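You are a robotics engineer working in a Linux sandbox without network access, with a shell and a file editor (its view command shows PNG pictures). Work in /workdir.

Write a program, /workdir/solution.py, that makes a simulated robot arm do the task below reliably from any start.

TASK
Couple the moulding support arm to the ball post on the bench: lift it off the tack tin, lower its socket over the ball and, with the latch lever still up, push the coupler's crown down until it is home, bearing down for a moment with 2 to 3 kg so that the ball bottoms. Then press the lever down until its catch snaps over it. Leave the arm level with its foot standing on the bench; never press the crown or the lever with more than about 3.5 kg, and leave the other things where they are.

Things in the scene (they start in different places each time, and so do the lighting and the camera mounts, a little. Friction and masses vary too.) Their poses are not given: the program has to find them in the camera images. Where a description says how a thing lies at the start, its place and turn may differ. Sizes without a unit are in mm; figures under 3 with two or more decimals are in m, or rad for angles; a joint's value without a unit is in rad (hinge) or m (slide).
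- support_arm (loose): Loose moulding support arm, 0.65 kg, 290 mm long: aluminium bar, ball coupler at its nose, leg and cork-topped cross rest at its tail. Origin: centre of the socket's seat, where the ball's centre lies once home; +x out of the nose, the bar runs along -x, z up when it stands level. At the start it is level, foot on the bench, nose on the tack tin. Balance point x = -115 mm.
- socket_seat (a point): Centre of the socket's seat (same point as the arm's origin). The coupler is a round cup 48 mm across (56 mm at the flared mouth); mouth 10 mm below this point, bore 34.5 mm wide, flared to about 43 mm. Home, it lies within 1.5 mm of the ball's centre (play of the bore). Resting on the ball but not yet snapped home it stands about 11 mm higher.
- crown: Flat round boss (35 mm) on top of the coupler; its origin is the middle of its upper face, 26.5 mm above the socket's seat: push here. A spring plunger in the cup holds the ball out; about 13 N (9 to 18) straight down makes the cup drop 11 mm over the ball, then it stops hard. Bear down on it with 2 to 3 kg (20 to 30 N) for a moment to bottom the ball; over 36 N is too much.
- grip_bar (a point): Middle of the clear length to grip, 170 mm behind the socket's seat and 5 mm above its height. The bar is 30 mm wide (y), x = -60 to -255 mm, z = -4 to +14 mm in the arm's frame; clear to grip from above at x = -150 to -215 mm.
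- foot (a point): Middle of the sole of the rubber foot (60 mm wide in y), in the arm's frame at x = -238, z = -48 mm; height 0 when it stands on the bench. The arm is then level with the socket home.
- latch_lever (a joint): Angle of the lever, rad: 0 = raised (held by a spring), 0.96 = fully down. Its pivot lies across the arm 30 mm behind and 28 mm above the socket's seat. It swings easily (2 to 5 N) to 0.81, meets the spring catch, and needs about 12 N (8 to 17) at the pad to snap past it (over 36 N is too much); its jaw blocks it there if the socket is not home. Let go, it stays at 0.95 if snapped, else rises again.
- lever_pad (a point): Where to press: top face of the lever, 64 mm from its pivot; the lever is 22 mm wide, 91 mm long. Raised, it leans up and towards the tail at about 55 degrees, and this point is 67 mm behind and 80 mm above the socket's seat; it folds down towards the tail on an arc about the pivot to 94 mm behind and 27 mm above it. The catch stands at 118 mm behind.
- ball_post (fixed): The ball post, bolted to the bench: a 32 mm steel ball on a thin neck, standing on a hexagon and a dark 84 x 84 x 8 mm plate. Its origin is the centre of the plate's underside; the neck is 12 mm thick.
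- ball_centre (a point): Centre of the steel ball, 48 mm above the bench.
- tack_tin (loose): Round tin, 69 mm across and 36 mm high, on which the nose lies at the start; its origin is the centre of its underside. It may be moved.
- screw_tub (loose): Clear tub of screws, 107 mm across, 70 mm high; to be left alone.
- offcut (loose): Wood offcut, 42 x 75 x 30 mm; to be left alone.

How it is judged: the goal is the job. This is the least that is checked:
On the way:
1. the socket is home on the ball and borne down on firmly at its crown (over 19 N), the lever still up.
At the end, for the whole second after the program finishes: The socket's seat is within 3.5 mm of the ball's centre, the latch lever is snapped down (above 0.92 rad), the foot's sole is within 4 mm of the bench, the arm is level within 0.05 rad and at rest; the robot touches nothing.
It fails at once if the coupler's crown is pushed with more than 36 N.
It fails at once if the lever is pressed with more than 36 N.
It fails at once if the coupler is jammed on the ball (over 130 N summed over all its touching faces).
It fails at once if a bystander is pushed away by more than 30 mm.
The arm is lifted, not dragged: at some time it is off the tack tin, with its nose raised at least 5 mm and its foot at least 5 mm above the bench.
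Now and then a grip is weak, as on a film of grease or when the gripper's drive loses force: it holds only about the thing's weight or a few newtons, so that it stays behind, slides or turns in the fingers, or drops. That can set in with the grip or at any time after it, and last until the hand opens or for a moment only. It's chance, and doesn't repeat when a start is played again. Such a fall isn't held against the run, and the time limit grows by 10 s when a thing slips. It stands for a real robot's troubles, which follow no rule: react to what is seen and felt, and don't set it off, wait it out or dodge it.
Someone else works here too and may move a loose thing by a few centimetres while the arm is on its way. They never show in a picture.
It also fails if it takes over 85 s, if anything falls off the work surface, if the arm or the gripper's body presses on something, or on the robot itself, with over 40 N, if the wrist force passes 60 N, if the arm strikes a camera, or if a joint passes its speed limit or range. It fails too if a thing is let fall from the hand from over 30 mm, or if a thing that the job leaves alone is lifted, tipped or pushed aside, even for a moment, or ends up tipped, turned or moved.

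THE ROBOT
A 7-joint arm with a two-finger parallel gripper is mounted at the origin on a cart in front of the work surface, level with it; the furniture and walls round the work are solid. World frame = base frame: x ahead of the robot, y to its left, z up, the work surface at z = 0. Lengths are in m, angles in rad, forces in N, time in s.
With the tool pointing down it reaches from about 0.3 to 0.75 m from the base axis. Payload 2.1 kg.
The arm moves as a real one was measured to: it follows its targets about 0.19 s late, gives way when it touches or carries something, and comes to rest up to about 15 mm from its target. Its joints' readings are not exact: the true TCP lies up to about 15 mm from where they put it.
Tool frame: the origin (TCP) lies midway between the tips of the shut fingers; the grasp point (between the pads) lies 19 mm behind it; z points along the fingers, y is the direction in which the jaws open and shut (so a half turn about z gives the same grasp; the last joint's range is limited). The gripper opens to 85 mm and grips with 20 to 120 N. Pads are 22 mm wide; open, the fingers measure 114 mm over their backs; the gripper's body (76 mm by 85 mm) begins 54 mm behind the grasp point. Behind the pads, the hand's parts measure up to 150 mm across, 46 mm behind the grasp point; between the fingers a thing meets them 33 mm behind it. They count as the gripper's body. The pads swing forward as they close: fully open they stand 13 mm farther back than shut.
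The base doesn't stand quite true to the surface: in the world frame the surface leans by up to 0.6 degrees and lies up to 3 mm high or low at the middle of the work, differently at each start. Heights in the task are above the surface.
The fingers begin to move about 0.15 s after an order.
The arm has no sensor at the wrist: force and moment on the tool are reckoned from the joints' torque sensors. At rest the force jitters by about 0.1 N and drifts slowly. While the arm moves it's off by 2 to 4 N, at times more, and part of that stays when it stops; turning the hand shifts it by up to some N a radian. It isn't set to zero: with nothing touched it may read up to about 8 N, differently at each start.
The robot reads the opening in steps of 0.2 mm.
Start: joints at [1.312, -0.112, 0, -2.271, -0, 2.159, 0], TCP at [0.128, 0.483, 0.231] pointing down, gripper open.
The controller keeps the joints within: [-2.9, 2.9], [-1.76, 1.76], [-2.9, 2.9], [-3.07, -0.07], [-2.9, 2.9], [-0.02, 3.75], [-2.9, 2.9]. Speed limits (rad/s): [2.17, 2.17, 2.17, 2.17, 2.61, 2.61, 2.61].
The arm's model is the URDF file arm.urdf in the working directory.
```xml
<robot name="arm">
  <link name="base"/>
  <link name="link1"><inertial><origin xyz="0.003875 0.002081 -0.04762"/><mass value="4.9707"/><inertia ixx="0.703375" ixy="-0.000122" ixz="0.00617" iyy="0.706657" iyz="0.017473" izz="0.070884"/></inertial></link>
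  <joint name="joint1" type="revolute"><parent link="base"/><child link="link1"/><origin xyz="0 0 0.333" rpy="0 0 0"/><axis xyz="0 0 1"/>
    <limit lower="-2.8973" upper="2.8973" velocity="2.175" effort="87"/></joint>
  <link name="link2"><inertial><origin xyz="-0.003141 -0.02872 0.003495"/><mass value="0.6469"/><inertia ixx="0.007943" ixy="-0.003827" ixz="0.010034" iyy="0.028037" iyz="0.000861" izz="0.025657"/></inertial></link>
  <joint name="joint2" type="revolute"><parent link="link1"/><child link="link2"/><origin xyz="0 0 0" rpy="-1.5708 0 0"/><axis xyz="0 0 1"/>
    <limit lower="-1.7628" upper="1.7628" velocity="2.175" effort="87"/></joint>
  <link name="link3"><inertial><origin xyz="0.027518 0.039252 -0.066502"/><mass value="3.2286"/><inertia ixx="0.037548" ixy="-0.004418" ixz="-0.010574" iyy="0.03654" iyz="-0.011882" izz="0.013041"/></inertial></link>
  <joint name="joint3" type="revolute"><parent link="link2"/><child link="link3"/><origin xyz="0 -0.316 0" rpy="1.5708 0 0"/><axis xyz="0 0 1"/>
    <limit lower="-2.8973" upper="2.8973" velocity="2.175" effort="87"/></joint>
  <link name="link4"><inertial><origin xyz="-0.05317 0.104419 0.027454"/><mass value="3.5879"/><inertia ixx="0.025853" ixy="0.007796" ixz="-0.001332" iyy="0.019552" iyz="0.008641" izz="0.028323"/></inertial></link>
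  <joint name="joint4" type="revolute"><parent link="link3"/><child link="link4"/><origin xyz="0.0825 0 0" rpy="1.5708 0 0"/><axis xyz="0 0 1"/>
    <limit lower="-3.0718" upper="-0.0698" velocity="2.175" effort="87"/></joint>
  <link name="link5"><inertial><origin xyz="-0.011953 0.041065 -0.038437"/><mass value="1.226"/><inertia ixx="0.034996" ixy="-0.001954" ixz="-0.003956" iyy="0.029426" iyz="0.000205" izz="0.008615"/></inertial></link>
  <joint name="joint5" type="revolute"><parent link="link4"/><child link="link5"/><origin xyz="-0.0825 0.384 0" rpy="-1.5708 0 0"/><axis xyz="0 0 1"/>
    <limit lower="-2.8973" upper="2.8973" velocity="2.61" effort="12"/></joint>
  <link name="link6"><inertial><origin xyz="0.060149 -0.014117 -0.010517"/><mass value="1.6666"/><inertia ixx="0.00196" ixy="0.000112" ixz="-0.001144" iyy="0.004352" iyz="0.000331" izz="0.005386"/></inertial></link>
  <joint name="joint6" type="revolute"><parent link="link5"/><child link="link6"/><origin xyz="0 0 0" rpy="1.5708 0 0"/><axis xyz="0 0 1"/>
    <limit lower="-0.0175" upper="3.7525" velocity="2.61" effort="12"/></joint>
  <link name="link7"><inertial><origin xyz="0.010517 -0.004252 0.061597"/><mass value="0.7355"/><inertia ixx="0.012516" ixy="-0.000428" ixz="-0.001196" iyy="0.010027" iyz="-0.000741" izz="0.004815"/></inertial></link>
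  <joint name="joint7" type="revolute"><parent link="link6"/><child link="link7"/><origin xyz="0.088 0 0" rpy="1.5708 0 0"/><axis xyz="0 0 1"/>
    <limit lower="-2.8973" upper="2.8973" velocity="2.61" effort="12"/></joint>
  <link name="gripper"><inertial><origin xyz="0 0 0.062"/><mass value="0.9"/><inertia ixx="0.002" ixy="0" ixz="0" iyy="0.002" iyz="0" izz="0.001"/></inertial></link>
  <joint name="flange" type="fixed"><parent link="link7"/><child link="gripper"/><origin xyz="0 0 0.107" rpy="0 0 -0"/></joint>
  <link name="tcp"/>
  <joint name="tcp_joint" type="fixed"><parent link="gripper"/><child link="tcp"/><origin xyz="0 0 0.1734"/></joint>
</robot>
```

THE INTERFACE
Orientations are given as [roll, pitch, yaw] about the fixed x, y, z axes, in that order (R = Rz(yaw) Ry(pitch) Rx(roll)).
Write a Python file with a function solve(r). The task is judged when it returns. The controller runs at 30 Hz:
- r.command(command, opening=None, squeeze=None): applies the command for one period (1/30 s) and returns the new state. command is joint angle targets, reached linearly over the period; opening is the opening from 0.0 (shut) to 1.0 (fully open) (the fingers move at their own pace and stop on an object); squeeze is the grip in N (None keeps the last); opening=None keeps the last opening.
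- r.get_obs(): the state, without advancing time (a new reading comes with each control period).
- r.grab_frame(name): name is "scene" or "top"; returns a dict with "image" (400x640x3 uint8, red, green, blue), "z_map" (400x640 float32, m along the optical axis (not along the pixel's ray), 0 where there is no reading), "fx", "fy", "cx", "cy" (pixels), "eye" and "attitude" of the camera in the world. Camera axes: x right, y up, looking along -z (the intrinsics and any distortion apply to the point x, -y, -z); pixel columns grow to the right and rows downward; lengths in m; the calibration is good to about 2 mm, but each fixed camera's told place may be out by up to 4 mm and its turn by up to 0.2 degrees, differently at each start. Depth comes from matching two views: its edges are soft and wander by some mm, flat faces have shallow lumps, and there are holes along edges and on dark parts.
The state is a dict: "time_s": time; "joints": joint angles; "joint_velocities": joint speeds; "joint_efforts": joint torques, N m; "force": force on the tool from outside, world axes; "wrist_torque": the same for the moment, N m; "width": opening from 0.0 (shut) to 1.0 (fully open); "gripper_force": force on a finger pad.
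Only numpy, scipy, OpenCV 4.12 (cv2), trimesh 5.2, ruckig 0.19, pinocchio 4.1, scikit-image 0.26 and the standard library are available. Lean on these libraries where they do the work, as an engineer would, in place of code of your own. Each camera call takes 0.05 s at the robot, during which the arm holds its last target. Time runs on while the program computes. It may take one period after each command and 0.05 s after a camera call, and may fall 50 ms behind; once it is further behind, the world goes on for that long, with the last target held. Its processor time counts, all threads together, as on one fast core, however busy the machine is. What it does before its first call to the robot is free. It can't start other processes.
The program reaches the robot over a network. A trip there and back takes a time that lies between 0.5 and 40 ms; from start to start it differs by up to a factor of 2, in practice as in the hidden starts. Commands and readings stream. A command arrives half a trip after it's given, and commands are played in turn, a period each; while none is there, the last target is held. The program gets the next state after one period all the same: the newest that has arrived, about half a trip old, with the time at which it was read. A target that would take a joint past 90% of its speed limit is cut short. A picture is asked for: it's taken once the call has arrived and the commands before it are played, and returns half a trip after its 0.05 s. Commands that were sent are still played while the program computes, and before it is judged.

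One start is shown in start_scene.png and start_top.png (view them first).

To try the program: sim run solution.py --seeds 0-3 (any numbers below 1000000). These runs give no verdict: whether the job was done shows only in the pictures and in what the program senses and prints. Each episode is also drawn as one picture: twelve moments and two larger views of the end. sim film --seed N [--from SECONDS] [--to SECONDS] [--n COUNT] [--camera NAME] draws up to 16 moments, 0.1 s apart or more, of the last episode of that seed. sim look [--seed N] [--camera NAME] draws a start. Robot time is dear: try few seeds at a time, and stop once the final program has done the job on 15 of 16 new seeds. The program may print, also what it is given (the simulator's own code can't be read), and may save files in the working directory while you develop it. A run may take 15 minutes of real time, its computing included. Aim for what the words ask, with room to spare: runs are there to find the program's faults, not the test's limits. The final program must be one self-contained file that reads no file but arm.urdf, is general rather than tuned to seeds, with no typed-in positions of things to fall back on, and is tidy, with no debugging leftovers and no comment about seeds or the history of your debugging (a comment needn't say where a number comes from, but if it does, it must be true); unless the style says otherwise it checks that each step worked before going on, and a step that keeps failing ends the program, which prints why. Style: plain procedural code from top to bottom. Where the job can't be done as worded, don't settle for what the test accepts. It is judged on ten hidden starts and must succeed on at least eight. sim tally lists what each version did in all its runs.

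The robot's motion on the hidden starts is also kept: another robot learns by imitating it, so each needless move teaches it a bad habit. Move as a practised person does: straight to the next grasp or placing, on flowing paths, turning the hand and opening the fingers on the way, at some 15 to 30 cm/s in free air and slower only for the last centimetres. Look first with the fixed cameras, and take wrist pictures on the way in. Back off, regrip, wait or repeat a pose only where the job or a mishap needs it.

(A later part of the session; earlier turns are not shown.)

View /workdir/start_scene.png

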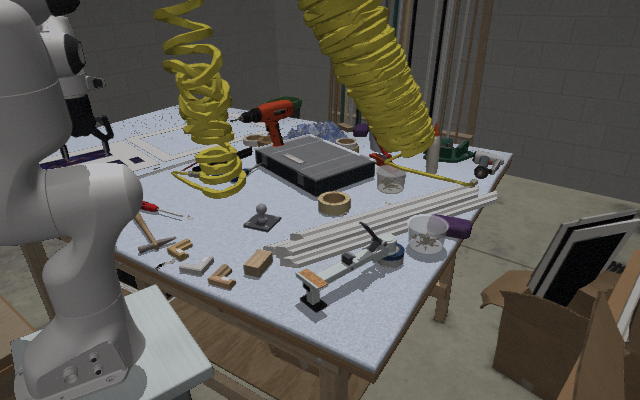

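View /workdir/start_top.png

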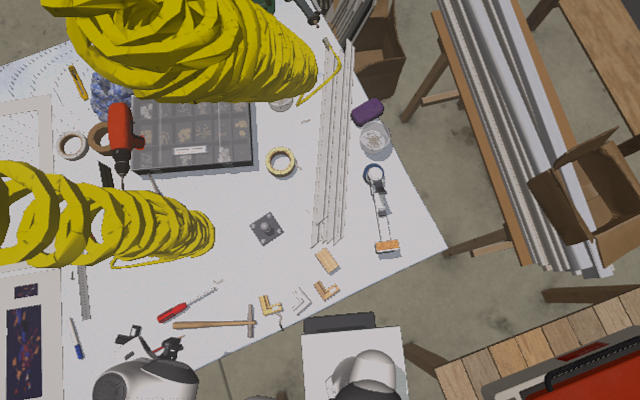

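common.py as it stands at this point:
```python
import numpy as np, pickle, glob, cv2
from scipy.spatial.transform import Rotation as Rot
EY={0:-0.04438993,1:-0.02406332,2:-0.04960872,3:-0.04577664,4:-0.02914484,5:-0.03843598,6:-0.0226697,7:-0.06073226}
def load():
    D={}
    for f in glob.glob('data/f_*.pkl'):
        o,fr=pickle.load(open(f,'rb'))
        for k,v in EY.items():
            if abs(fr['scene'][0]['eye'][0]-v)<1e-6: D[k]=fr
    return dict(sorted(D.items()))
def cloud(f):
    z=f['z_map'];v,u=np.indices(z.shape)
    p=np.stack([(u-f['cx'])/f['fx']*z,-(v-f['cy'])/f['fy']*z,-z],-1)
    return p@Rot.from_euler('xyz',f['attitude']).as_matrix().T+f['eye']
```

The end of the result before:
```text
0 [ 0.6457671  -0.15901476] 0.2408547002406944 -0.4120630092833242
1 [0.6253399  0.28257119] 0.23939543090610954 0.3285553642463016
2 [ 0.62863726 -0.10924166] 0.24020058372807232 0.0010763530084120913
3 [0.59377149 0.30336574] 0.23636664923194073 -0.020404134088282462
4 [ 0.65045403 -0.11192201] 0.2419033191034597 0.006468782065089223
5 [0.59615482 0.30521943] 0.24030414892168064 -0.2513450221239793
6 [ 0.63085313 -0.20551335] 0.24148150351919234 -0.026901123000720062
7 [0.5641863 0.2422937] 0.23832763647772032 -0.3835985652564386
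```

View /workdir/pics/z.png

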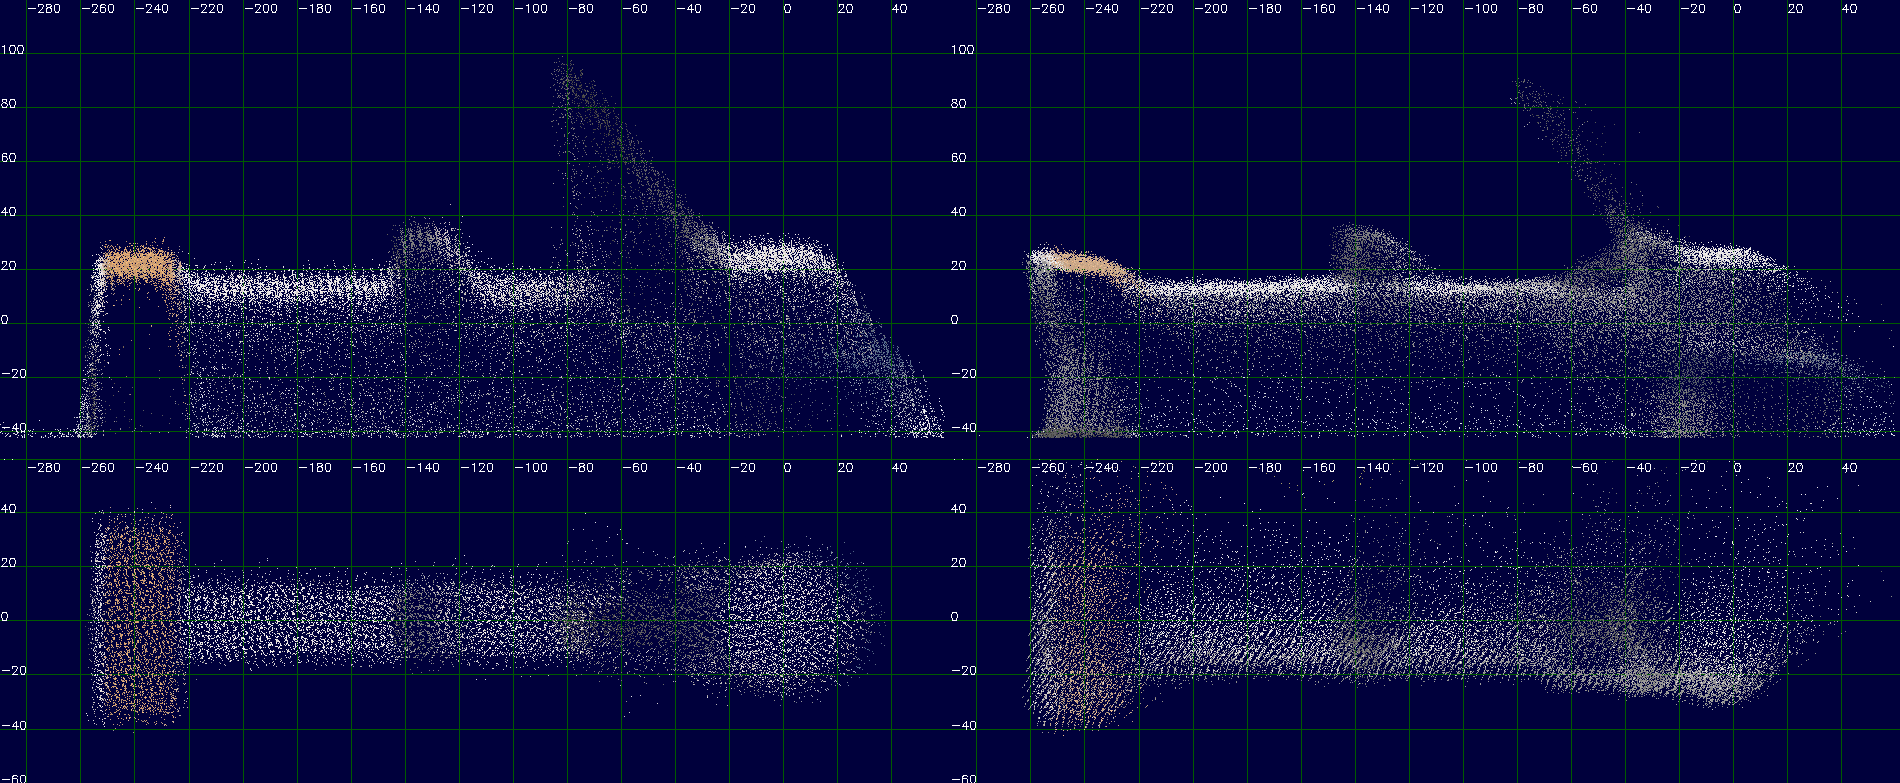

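```bash
cd /workdir; cat > probe2.py <<'E'
import numpy as np, pickle, time, pinocchio as pin
from scipy.spatial.transform import Rotation as Rot, Slerp
M=pin.buildModelFromUrdf('arm.urdf');Dt=M.createData();F=M.getFrameId('tcp')
def fk(q):
    pin.framesForwardKinematics(M,Dt,np.asarray(q));return Dt.oMf[F].translation.copy(),Dt.oMf[F].rotation.copy()
def ik(p,R,q):
    q=q.copy()
    for _ in range(4):
        a,B=fk(q);e=np.r_[p-a,pin.log3(R@B.T)]
        J=pin.computeFrameJacobian(M,Dt,q,F,pin.LOCAL_WORLD_ALIGNED);Ji=np.linalg.pinv(J)
        n=np.zeros(7);n[2]=-.05*q[2]
        q+=Ji@e+(np.eye(7)-Ji@J)@n
    return q
def ori(yaw,lean): return Rot.from_euler('xyz',[np.pi,-lean,yaw]).as_matrix()
def solve(r):
    o=r.get_obs();q=o['joints'].copy();log=[];shots=[]
    p,R=fk(q);print(p,Rot.from_matrix(R).as_euler('xyz'))
    def go(p1,R1,T,op=None,hold=20,shot=True):
        nonlocal p,R,q
        sl=Slerp([0,1],Rot.from_matrix([R,R1]));n=int(T*30)
        for i in range(1,n+1+hold):
            s=min(i/n,1);s=s**3*(10-15*s+6*s*s)
            q=ik(p+(p1-p)*s,sl(min(s,1)).as_matrix(),q);o=r.command(q,op);log.append((q.copy(),o))
        p,R=p1,R1
        a,B=fk(o['joints']);print(np.round(p,3),'err',np.round((a-p)*1e3,1),np.round(pin.log3(B@R.T),3),'dq',np.round(o['joints']-q,4),'F',np.round(o['force'],1),np.round(q,2))
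        if shot: shots.append((o,{n:r.grab_frame(n) for n in('scene','top')}))
    shots.append((o,{n:r.grab_frame(n) for n in('scene','top')}))
    go(np.array([.36,.25,.2]),ori(0,0),2,.75)
    go(np.array([.43,.28,.17]),ori(0,.35),1.2)
    go(np.array([.43,.28,.165]),ori(0,.35),.4,shot=False)
    go(np.array([.435,.28,.165]),ori(0,.35),.4,shot=False)
    go(np.array([.435,.275,.165]),ori(0,.35),.4,shot=False)
    go(np.array([.40,-.13,.17]),ori(0,.35),2.2)
    go(np.array([.45,-.13,.17]),ori(0,0),1)
    go(np.array([.56,-.13,.18]),ori(0,0),1,0.)
    go(np.array([.56,.25,.18]),ori(0,0),2,0.)
    pickle.dump((log,shots),open('data/m_%d.pkl'%time.time_ns(),'wb'))
E
sim run probe2.py --seeds 0-1; ls pics
```

```text
seed 0: ran (18.62 s)
  peaks (forces smoothed over 0.04 s; joint_speed as a share of its limit): {'wrist_N': 1.04, 'joint_speed': 0.48}
  printed:
    [0.12808894 0.48377653 0.23217788] [-3.14158266e+00 -1.99752830e-03  1.31192357e+00]
    [0.36 0.25 0.2 ] err [-0.3 -2.3  4.5] [-0.006  0.005  0.014] dq [ 0.0173 -0.0067 -0.0197  0.0081 -0.0094 -0.0219 -0.01  ] F [ 7.5 -0.8 -8.2] [ 0.61 -0.25 -0.   -2.51 -0.    2.26  0.61]
    [0.43 0.28 0.17] err [-1.  -3.6  2.2] [-0.008  0.01   0.002] dq [-0.0177 -0.0094  0.0163  0.0003  0.0238 -0.0182 -0.0287] F [ 6.4 -1.6 -3.7] [ 0.61 -0.12  0.   -2.56 -0.46  2.68  1.01]
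    [0.43  0.28  0.165] err [-0.3 -3.4  3.7] [-0.008  0.008  0.002] dq [-0.0153 -0.0109  0.0145  0.0026  0.0234 -0.0215 -0.0285] F [ 6.6 -2.1 -3.5] [ 0.61 -0.11  0.   -2.56 -0.48  2.7   1.02]
    [0.435 0.28  0.165] err [-3.8 -4.5  2.7] [-0.005  0.008 -0.002] dq [-0.0095 -0.0187  0.0099 -0.0095  0.0199 -0.017  -0.0194] F [ 6.9 -1.9 -3.5] [ 0.61 -0.1  -0.   -2.55 -0.47  2.7   1.01]
    [0.435 0.275 0.165] err [-2.4 -1.6  2.7] [-0.005  0.009 -0.007] dq [-0.0004 -0.0106  0.0047  0.0008  0.0181 -0.0215 -0.0094] F [ 7.6 -2.  -4.1] [ 0.6  -0.11 -0.   -2.56 -0.47  2.7   1.  ]
    [ 0.4  -0.13  0.17] err [-1.3  2.9  2. ] [-0.002 -0.006 -0.004] dq [ 0.0336 -0.0183 -0.035  -0.0134 -0.0467  0.007   0.0443] F [ 7.8 -2.1 -2.5] [-0.29 -0.43 -0.05 -2.89  0.27  2.78 -0.57]
    [ 0.45 -0.13  0.17] err [ 2.8  1.7 -0.4] [ 0.006 -0.028  0.008] dq [-0.0191 -0.0087  0.0187 -0.0179  0.0229  0.0341 -0.0243] F [ 7.3 -1.6 -5.8] [-0.29 -0.11  0.   -2.45  0.    2.33 -0.28]
    [ 0.56 -0.13  0.18] err [2.2 2.5 0.3] [ 0.011 -0.028  0.008] dq [-0.0153 -0.0119  0.0146 -0.022   0.02    0.0344 -0.0216] F [ 6.1 -1.4 -5.1] [-0.23  0.16  0.   -2.07 -0.    2.23 -0.23]
    [0.56 0.25 0.18] err [ 0.6 -0.5  1.2] [ 0.016 -0.019  0.008] dq [-0.0188 -0.0164  0.016  -0.0266  0.0044  0.0339 -0.0142] F [ 7.6 -2.1 -6.6] [ 0.42  0.27  0.   -1.92 -0.    2.19  0.42]
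seed 1: ran (18.62 s)
  peaks (forces smoothed over 0.04 s; joint_speed as a share of its limit): {'wrist_N': 1.03, 'joint_speed': 0.48}
  printed:
    [0.1280747  0.48378683 0.23216014] [-3.14157842e+00 -2.01194335e-03  1.31199502e+00]
    [0.36 0.25 0.2 ] err [-0.3 -2.3  4.5] [-0.006  0.005  0.014] dq [ 0.0173 -0.0067 -0.0197  0.008  -0.0094 -0.0219 -0.01  ] F [-5.9 -2.8 -2.1] [ 0.61 -0.25 -0.   -2.51 -0.    2.26  0.61]
    [0.43 0.28 0.17] err [-1.  -3.6  2.2] [-0.008  0.01   0.002] dq [-0.0177 -0.0094  0.0163  0.0003  0.0239 -0.0182 -0.0288] F [-7.6 -2.5 -3.7] [ 0.61 -0.12  0.   -2.56 -0.46  2.68  1.01]
    [0.43  0.28  0.165] err [-0.3 -3.3  3.7] [-0.008  0.008  0.002] dq [-0.0152 -0.0109  0.0145  0.0027  0.0234 -0.0215 -0.0284] F [-7.3 -2.5 -2.2] [ 0.61 -0.11  0.   -2.56 -0.48  2.7   1.02]
    [0.435 0.28  0.165] err [-3.8 -4.5  2.7] [-0.005  0.008 -0.002] dq [-0.0095 -0.0187  0.0099 -0.0094  0.0199 -0.017  -0.0195] F [-8.  -2.2 -2.2] [ 0.61 -0.1  -0.   -2.55 -0.47  2.7   1.01]
    [0.435 0.275 0.165] err [-2.4 -1.6  2.7] [-0.005  0.009 -0.007] dq [-0.0004 -0.0105  0.0047  0.0009  0.0181 -0.0216 -0.0095] F [-8.4 -2.5 -1.8] [ 0.6  -0.11 -0.   -2.56 -0.47  2.7   1.  ]
    [ 0.4  -0.13  0.17] err [-1.4  2.9  2. ] [-0.002 -0.006 -0.004] dq [ 0.0336 -0.0183 -0.035  -0.0134 -0.0466  0.0069  0.0443] F [-4.5 -3.6 -2.5] [-0.29 -0.43 -0.05 -2.89  0.27  2.78 -0.57]
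    [ 0.45 -0.13  0.17] err [ 2.8  1.7 -0.4] [ 0.006 -0.028  0.007] dq [-0.0191 -0.0086  0.0187 -0.0179  0.0229  0.0341 -0.0243] F [-5.2 -4.  -0.1] [-0.29 -0.11  0.   -2.45  0.    2.33 -0.28]
    [ 0.56 -0.13  0.18] err [2.2 2.5 0.3] [ 0.011 -0.028  0.008] dq [-0.0154 -0.0119  0.0146 -0.022   0.02    0.0345 -0.0216] F [-5.6 -2.2 -3. ] [-0.23  0.16  0.   -2.07 -0.    2.23 -0.23]
    [0.56 0.25 0.18] err [ 0.6 -0.5  1.1] [ 0.016 -0.019  0.008] dq [-0.0188 -0.0163  0.016  -0.0266  0.0044  0.0339 -0.0143] F [-6.6 -3.1 -0.7] [ 0.42  0.27  0.   -1.92 -0.    2.19  0.42]
seed 0 drawn, picture: /workdir/pics/film_10_0.png
seed 1 drawn, picture: /workdir/pics/film_10_1.png
2 run
film_10_0.png
film_10_1.png
hm.png
sc.png
top.png
z.png
```

```bash
cd /workdir; cat > v5.py <<'E'
from common import *
log,sh=pickle.load(open(sorted(glob.glob('data/m_*'))[0],'rb'))
rows=[]
for idx in((1,2,3),(4,5,6)):
  rows.append(np.hstack([cv2.resize(sh[i][1]['scene']['image'][40:300,150:450,::-1],None,fx=2,fy=2,interpolation=cv2.INTER_CUBIC) for i in idx]))
  rows.append(np.hstack([cv2.resize(sh[i][1]['top']['image'][130:330,150:450,::-1],None,fx=2,fy=2,interpolation=cv2.INTER_CUBIC) for i in idx]))
cv2.imwrite('pics/z.png',np.vstack(rows))
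import probe2
np.set_printoptions(suppress=True,linewidth=160)
for q,o in log[225:330:3]:
    a,_=probe2.fk(q);b,_=probe2.fk(o['joints']);print(round(o['time_s'],3),np.round(a*1e3,1),np.round((b-a)*1e3,1),np.round(o['force'],1),np.round(o['wrist_torque'],2))
E
python v5.py
```

View /workdir/pics/z.png

```text
7.842 [435. 275. 165.] [-2.4 -1.6  2.7] [-8.4 -2.2 -2. ] [ 0.1   0.86 -0.39]
7.942 [435. 275. 165.] [-2.4 -1.6  2.7] [-8.3 -2.3 -2. ] [ 0.1   0.86 -0.4 ]
8.042 [435. 275. 165.] [-2.4 -1.6  2.7] [-8.4 -2.5 -1.8] [ 0.09  0.85 -0.4 ]
8.142 [435.  274.6 165. ] [-2.4 -1.3  2.7] [-8.3 -2.3 -1.9] [ 0.1   0.84 -0.4 ]
8.242 [434.8 272.4 165. ] [-2.2  1.   2.7] [-8.5 -2.3 -1.8] [ 0.11  0.84 -0.4 ]
8.342 [434.3 266.7 165.1] [-1.6  6.5  2.6] [-8.1 -2.4 -1.8] [ 0.12  0.87 -0.4 ]
8.442 [433.4 256.8 165.2] [-0.  15.1  2.3] [-8.5 -1.7 -2.1] [ 0.15  0.88 -0.37]
8.542 [432.2 242.2 165.4] [ 2.3 25.7  0.7] [-8.1 -1.5 -1.7] [ 0.19  0.83 -0.36]
8.642 [430.5 222.8 165.6] [ 5.3 36.1 -1.9] [-8.  -1.4 -1.9] [ 0.21  0.83 -0.36]
8.742 [428.4 198.9 165.9] [ 8.6 45.2 -4.2] [-6.2 -1.4 -2.4] [ 0.23  0.85 -0.31]
8.842 [426.  171.  166.3] [11.9 52.3 -5.5] [-6.5 -2.1 -1.4] [ 0.18  0.78 -0.38]
8.942 [423.3 140.  166.7] [14.9 57.4 -5.9] [-6.3 -2.2 -3.2] [ 0.23  0.94 -0.37]
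9.042 [420.5 106.8 167.1] [17.2 60.2 -5.7] [-5.3 -2.3 -3.7] [ 0.21  0.97 -0.35]
9.142 [417.5  72.5 167.5] [18.2 61.2 -5.5] [-5.8 -3.4 -1.3] [ 0.14  0.77 -0.45]
9.242 [414.5  38.2 167.9] [18.1 60.3 -5. ] [-5.3 -1.9 -2.6] [ 0.16  0.88 -0.3 ]
9.342 [411.7   5.  168.3] [17.  57.8 -4.4] [-6.2 -2.2 -1.7] [ 0.08  0.79 -0.33]
9.442 [409.  -26.  168.7] [15.2 54.  -3.6] [-5.5 -4.2 -2.3] [ 0.08  0.84 -0.47]
9.542 [406.6 -53.9 169.1] [12.9 49.  -2.7] [-6.1 -2.2 -2.1] [ 0.05  0.84 -0.32]
9.642 [404.5 -77.8 169.4] [10.5 43.1 -1.6] [-5.9 -3.4 -1.8] [ 0.01  0.82 -0.4 ]
9.742 [402.8 -97.2 169.6] [ 8.5 36.3 -0.5] [-6.2 -3.1 -1. ] [-0.02  0.79 -0.37]
9.842 [ 401.6 -111.8  169.8] [ 6.  29.2 -0.3] [-7.  -3.7 -2.7] [ 0.01  0.93 -0.46]
9.942 [ 400.7 -121.7  169.9] [ 3.  21.9 -0.3] [-7.5 -4.  -3.3] [-0.01  0.96 -0.49]
10.042 [ 400.2 -127.4  170. ] [ 0.3 14.7  0.1] [-6.2 -4.6 -2.8] [-0.03  0.95 -0.48]
10.142 [ 400.  -129.6  170. ] [-1.3  8.7  1.3] [-5.6 -4.4 -2.1] [-0.02  0.93 -0.46]
10.242 [ 400. -130.  170.] [-1.9  4.8  2.4] [-5.2 -4.1 -2.8] [ 0.03  0.97 -0.45]
10.342 [ 400. -130.  170.] [-1.9  3.4  2.8] [-5.1 -3.9 -2.8] [ 0.04  0.94 -0.46]
10.442 [ 400. -130.  170.] [-1.7  3.4  2.7] [-4.9 -3.8 -2.4] [ 0.06  0.92 -0.44]
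10.542 [ 400. -130.  170.] [-1.5  3.7  2.5] [-5.  -3.5 -2.6] [ 0.07  0.93 -0.4 ]
10.642 [ 400. -130.  170.] [-1.4  3.7  2.2] [-4.9 -3.6 -2.5] [ 0.07  0.92 -0.42]
10.742 [ 400. -130.  170.] [-1.4  3.5  2.1] [-4.6 -3.7 -2.4] [ 0.06  0.93 -0.41]
10.842 [ 400. -130.  170.] [-1.4  3.1  2. ] [-4.6 -3.7 -2.5] [ 0.06  0.91 -0.42]
11.042 [ 400. -130.  170.] [-1.3  2.7  2. ] [-4.5 -3.4 -2.7] [ 0.08  0.93 -0.39]
11.142 [ 401. -130.  170.] [-2.3  2.5  1.9] [-4.4 -3.4 -2.7] [ 0.08  0.95 -0.39]
11.242 [ 404.3 -130.   170. ] [-5.3  2.3  2.1] [-5.1 -3.6 -3.1] [ 0.08  0.98 -0.43]
11.342 [ 410.5 -130.   170. ] [-10.    1.9   2.5] [-5.4 -3.7 -2.9] [ 0.06  0.96 -0.42]
```

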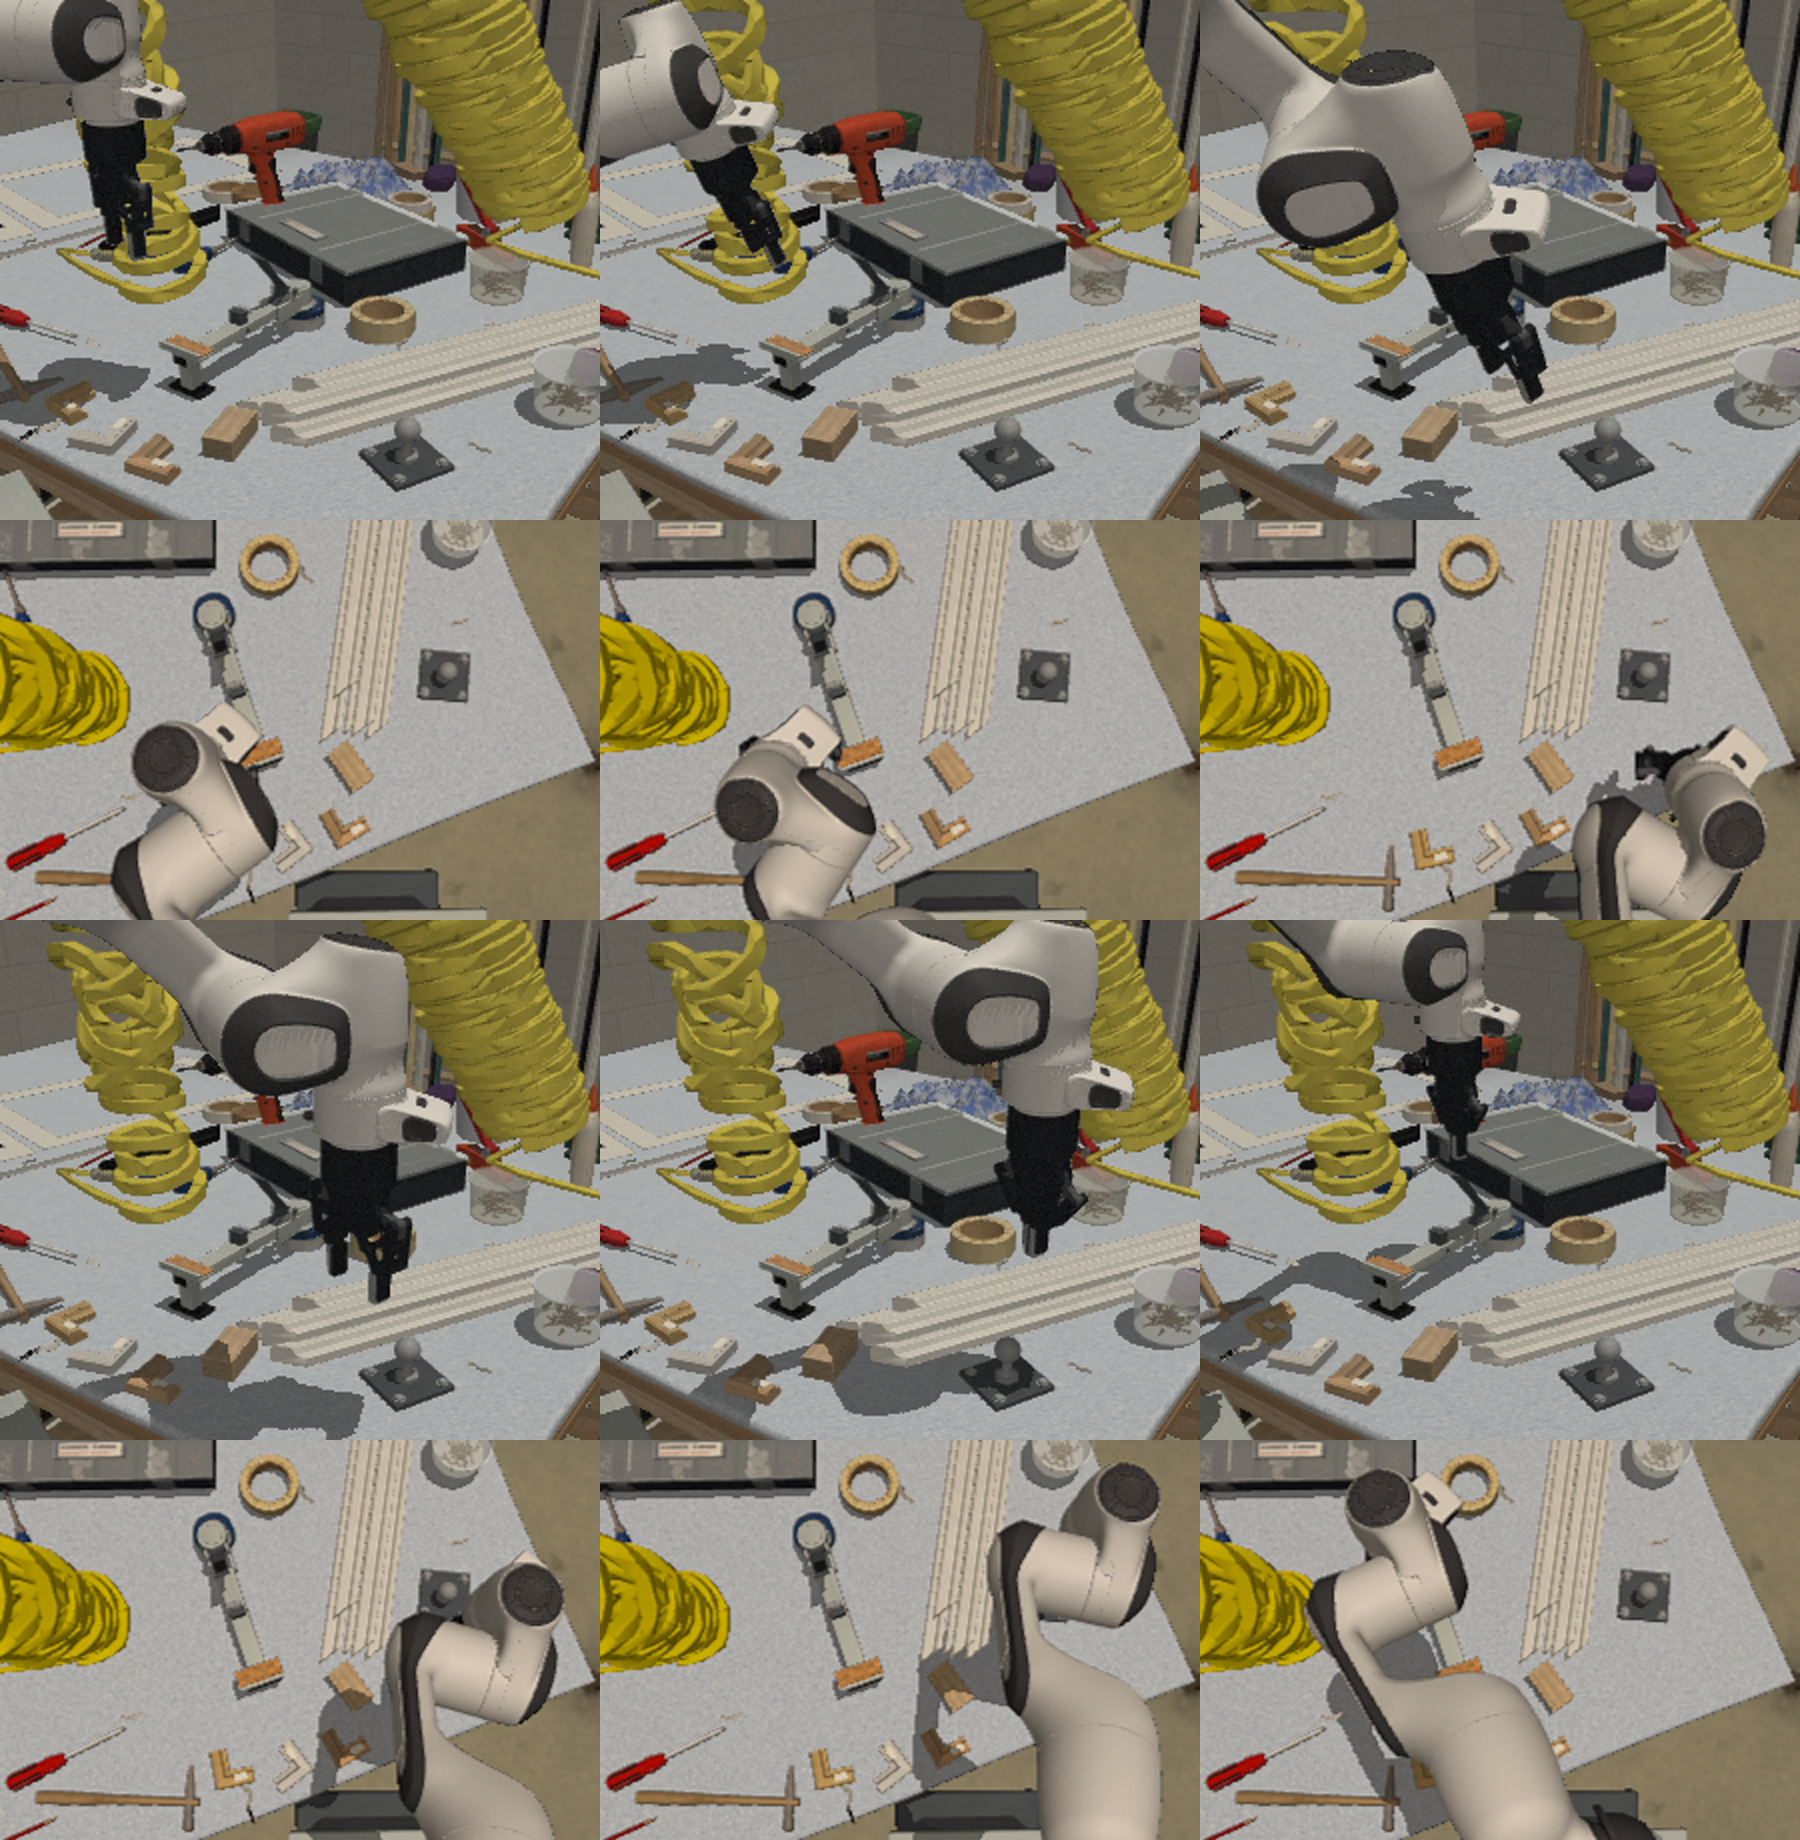

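```bash
cd /workdir; cat > v6.py <<'E'
from common import *
import probe2
rows=[]
for fn in sorted(glob.glob('data/m_*')):
  log,sh=pickle.load(open(fn,'rb'));row=[]
  for i in(1,2,4,5,6):
    o,fr=sh[i];p,R=probe2.fk(o['joints']);f=fr['scene']
    L=(cloud(f)[f['z_map']>0]-p)@R;C=f['image'][f['z_map']>0][:,::-1]
    m=(abs(L[:,0])<.09)&(abs(L[:,1])<.09)&(L[:,2]<.02)&(L[:,2]>-.26);L=L[m];C=C[m]
    ims=[]
    for a,b,sel,top,hh in((0,2,L[:,2]<1,-.26,.28),(0,1,(L[:,2]<-.10)&(L[:,2]>-.215),-.09,.18)):
        im=np.full((int(hh*2000),360,3),(90,0,0),'u1')
        for x in np.arange(-.08,.09,.02): cv2.line(im,(int((x+.09)*2000),0),(int((x+.09)*2000),999),(0,110,0))
        for y in np.arange(-.26,.09,.02): cv2.line(im,(0,int((y-top)*2000)),(999,int((y-top)*2000)),(0,110,0));cv2.putText(im,'%d'%round(y*1e3),(0,int((y-top)*2000)),0,.4,(255,255,255))
        for l,c in zip(L[sel],C[sel]): cv2.circle(im,(int((l[a]+.09)*2000),int((l[b]-top)*2000)),1,(255,255,255) if c.mean()>60 else (0,160,255),-1)
        ims.append(im)
    row.append(np.vstack(ims))
  rows.append(np.hstack(row))
cv2.imwrite('pics/z.png',np.vstack(rows))
import pinocchio as pin
M,Dt,F=probe2.M,probe2.Dt,probe2.F
A=[];b=[]
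t=np.array([o['time_s'] for _,o in log]);V=np.array([o['joint_velocities'] for _,o in log]);Ac=np.gradient(V,t,axis=0)
for dl in(0,1):
 for fl in (0,.1734):
  A=[];b=[]
  for i in range(2,len(log)):
    o=log[i][1];q=o['joints'];v=V[i];e=(log[i-dl][0]+log[i-1][0])/2-q
    J=pin.computeFrameJacobian(M,Dt,q,F,pin.LOCAL_WORLD_ALIGNED).copy();p,R=probe2.fk(q)
    J[:3]+=np.cross(J[3:].T,-fl*R[:,2]).T
    Ma=pin.crba(M,Dt,q)@Ac[i];Kq=np.array([40,30,50,25,35,25,10]);Dq=np.array([4,6,5,5,3,2,1])
    for j in range(7):
        if abs(v[j])>.03:
            s=np.zeros(7);s[j]=np.sign(v[j]);d=np.zeros(7);d[j]=v[j]
            A.append(np.r_[-(J[:3].T@J[:3]@e)[j],-(J[3:].T@J[3:]@e)[j],(J[:3].T@J[:3]@v)[j],(J[3:].T@J[3:]@v)[j],Ma[j],s,d]);b.append(Kq[j]*e[j])
  A=np.array(A);b=np.array(b);x=np.linalg.lstsq(A,b,rcond=None)[0];print(dl,fl,np.round(x,2),np.std(A@x-b))
E
python v6.py
```

View /workdir/pics/z.png

```text
0 0 [97.66  2.88  8.55  0.53  0.72  0.52  0.6   0.46  0.62  0.86  0.54  0.27
  7.9   6.68  7.78  5.92  5.61  3.77  1.7 ] 0.3014923047806076
0 0.1734 [217.97   6.08  26.6    0.95   1.08   0.58   0.81   0.54   0.84   0.83
   0.66   0.31   8.04   7.49   7.75   5.86   5.72   3.59   1.71] 0.2727525923017305
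1 0 [89.94  3.29  5.85  0.54  0.57  0.52  0.56  0.49  0.58  0.86  0.55  0.27
  7.25  6.46  7.05  5.62  5.05  3.4   1.54] 0.2680536199610296
1 0.1734 [202.25   6.33  20.86   0.9    0.86   0.56   0.74   0.57   0.78   0.83
   0.67   0.3    7.42   7.31   7.01   5.56   5.17   3.2    1.55] 0.23893510368821078
```

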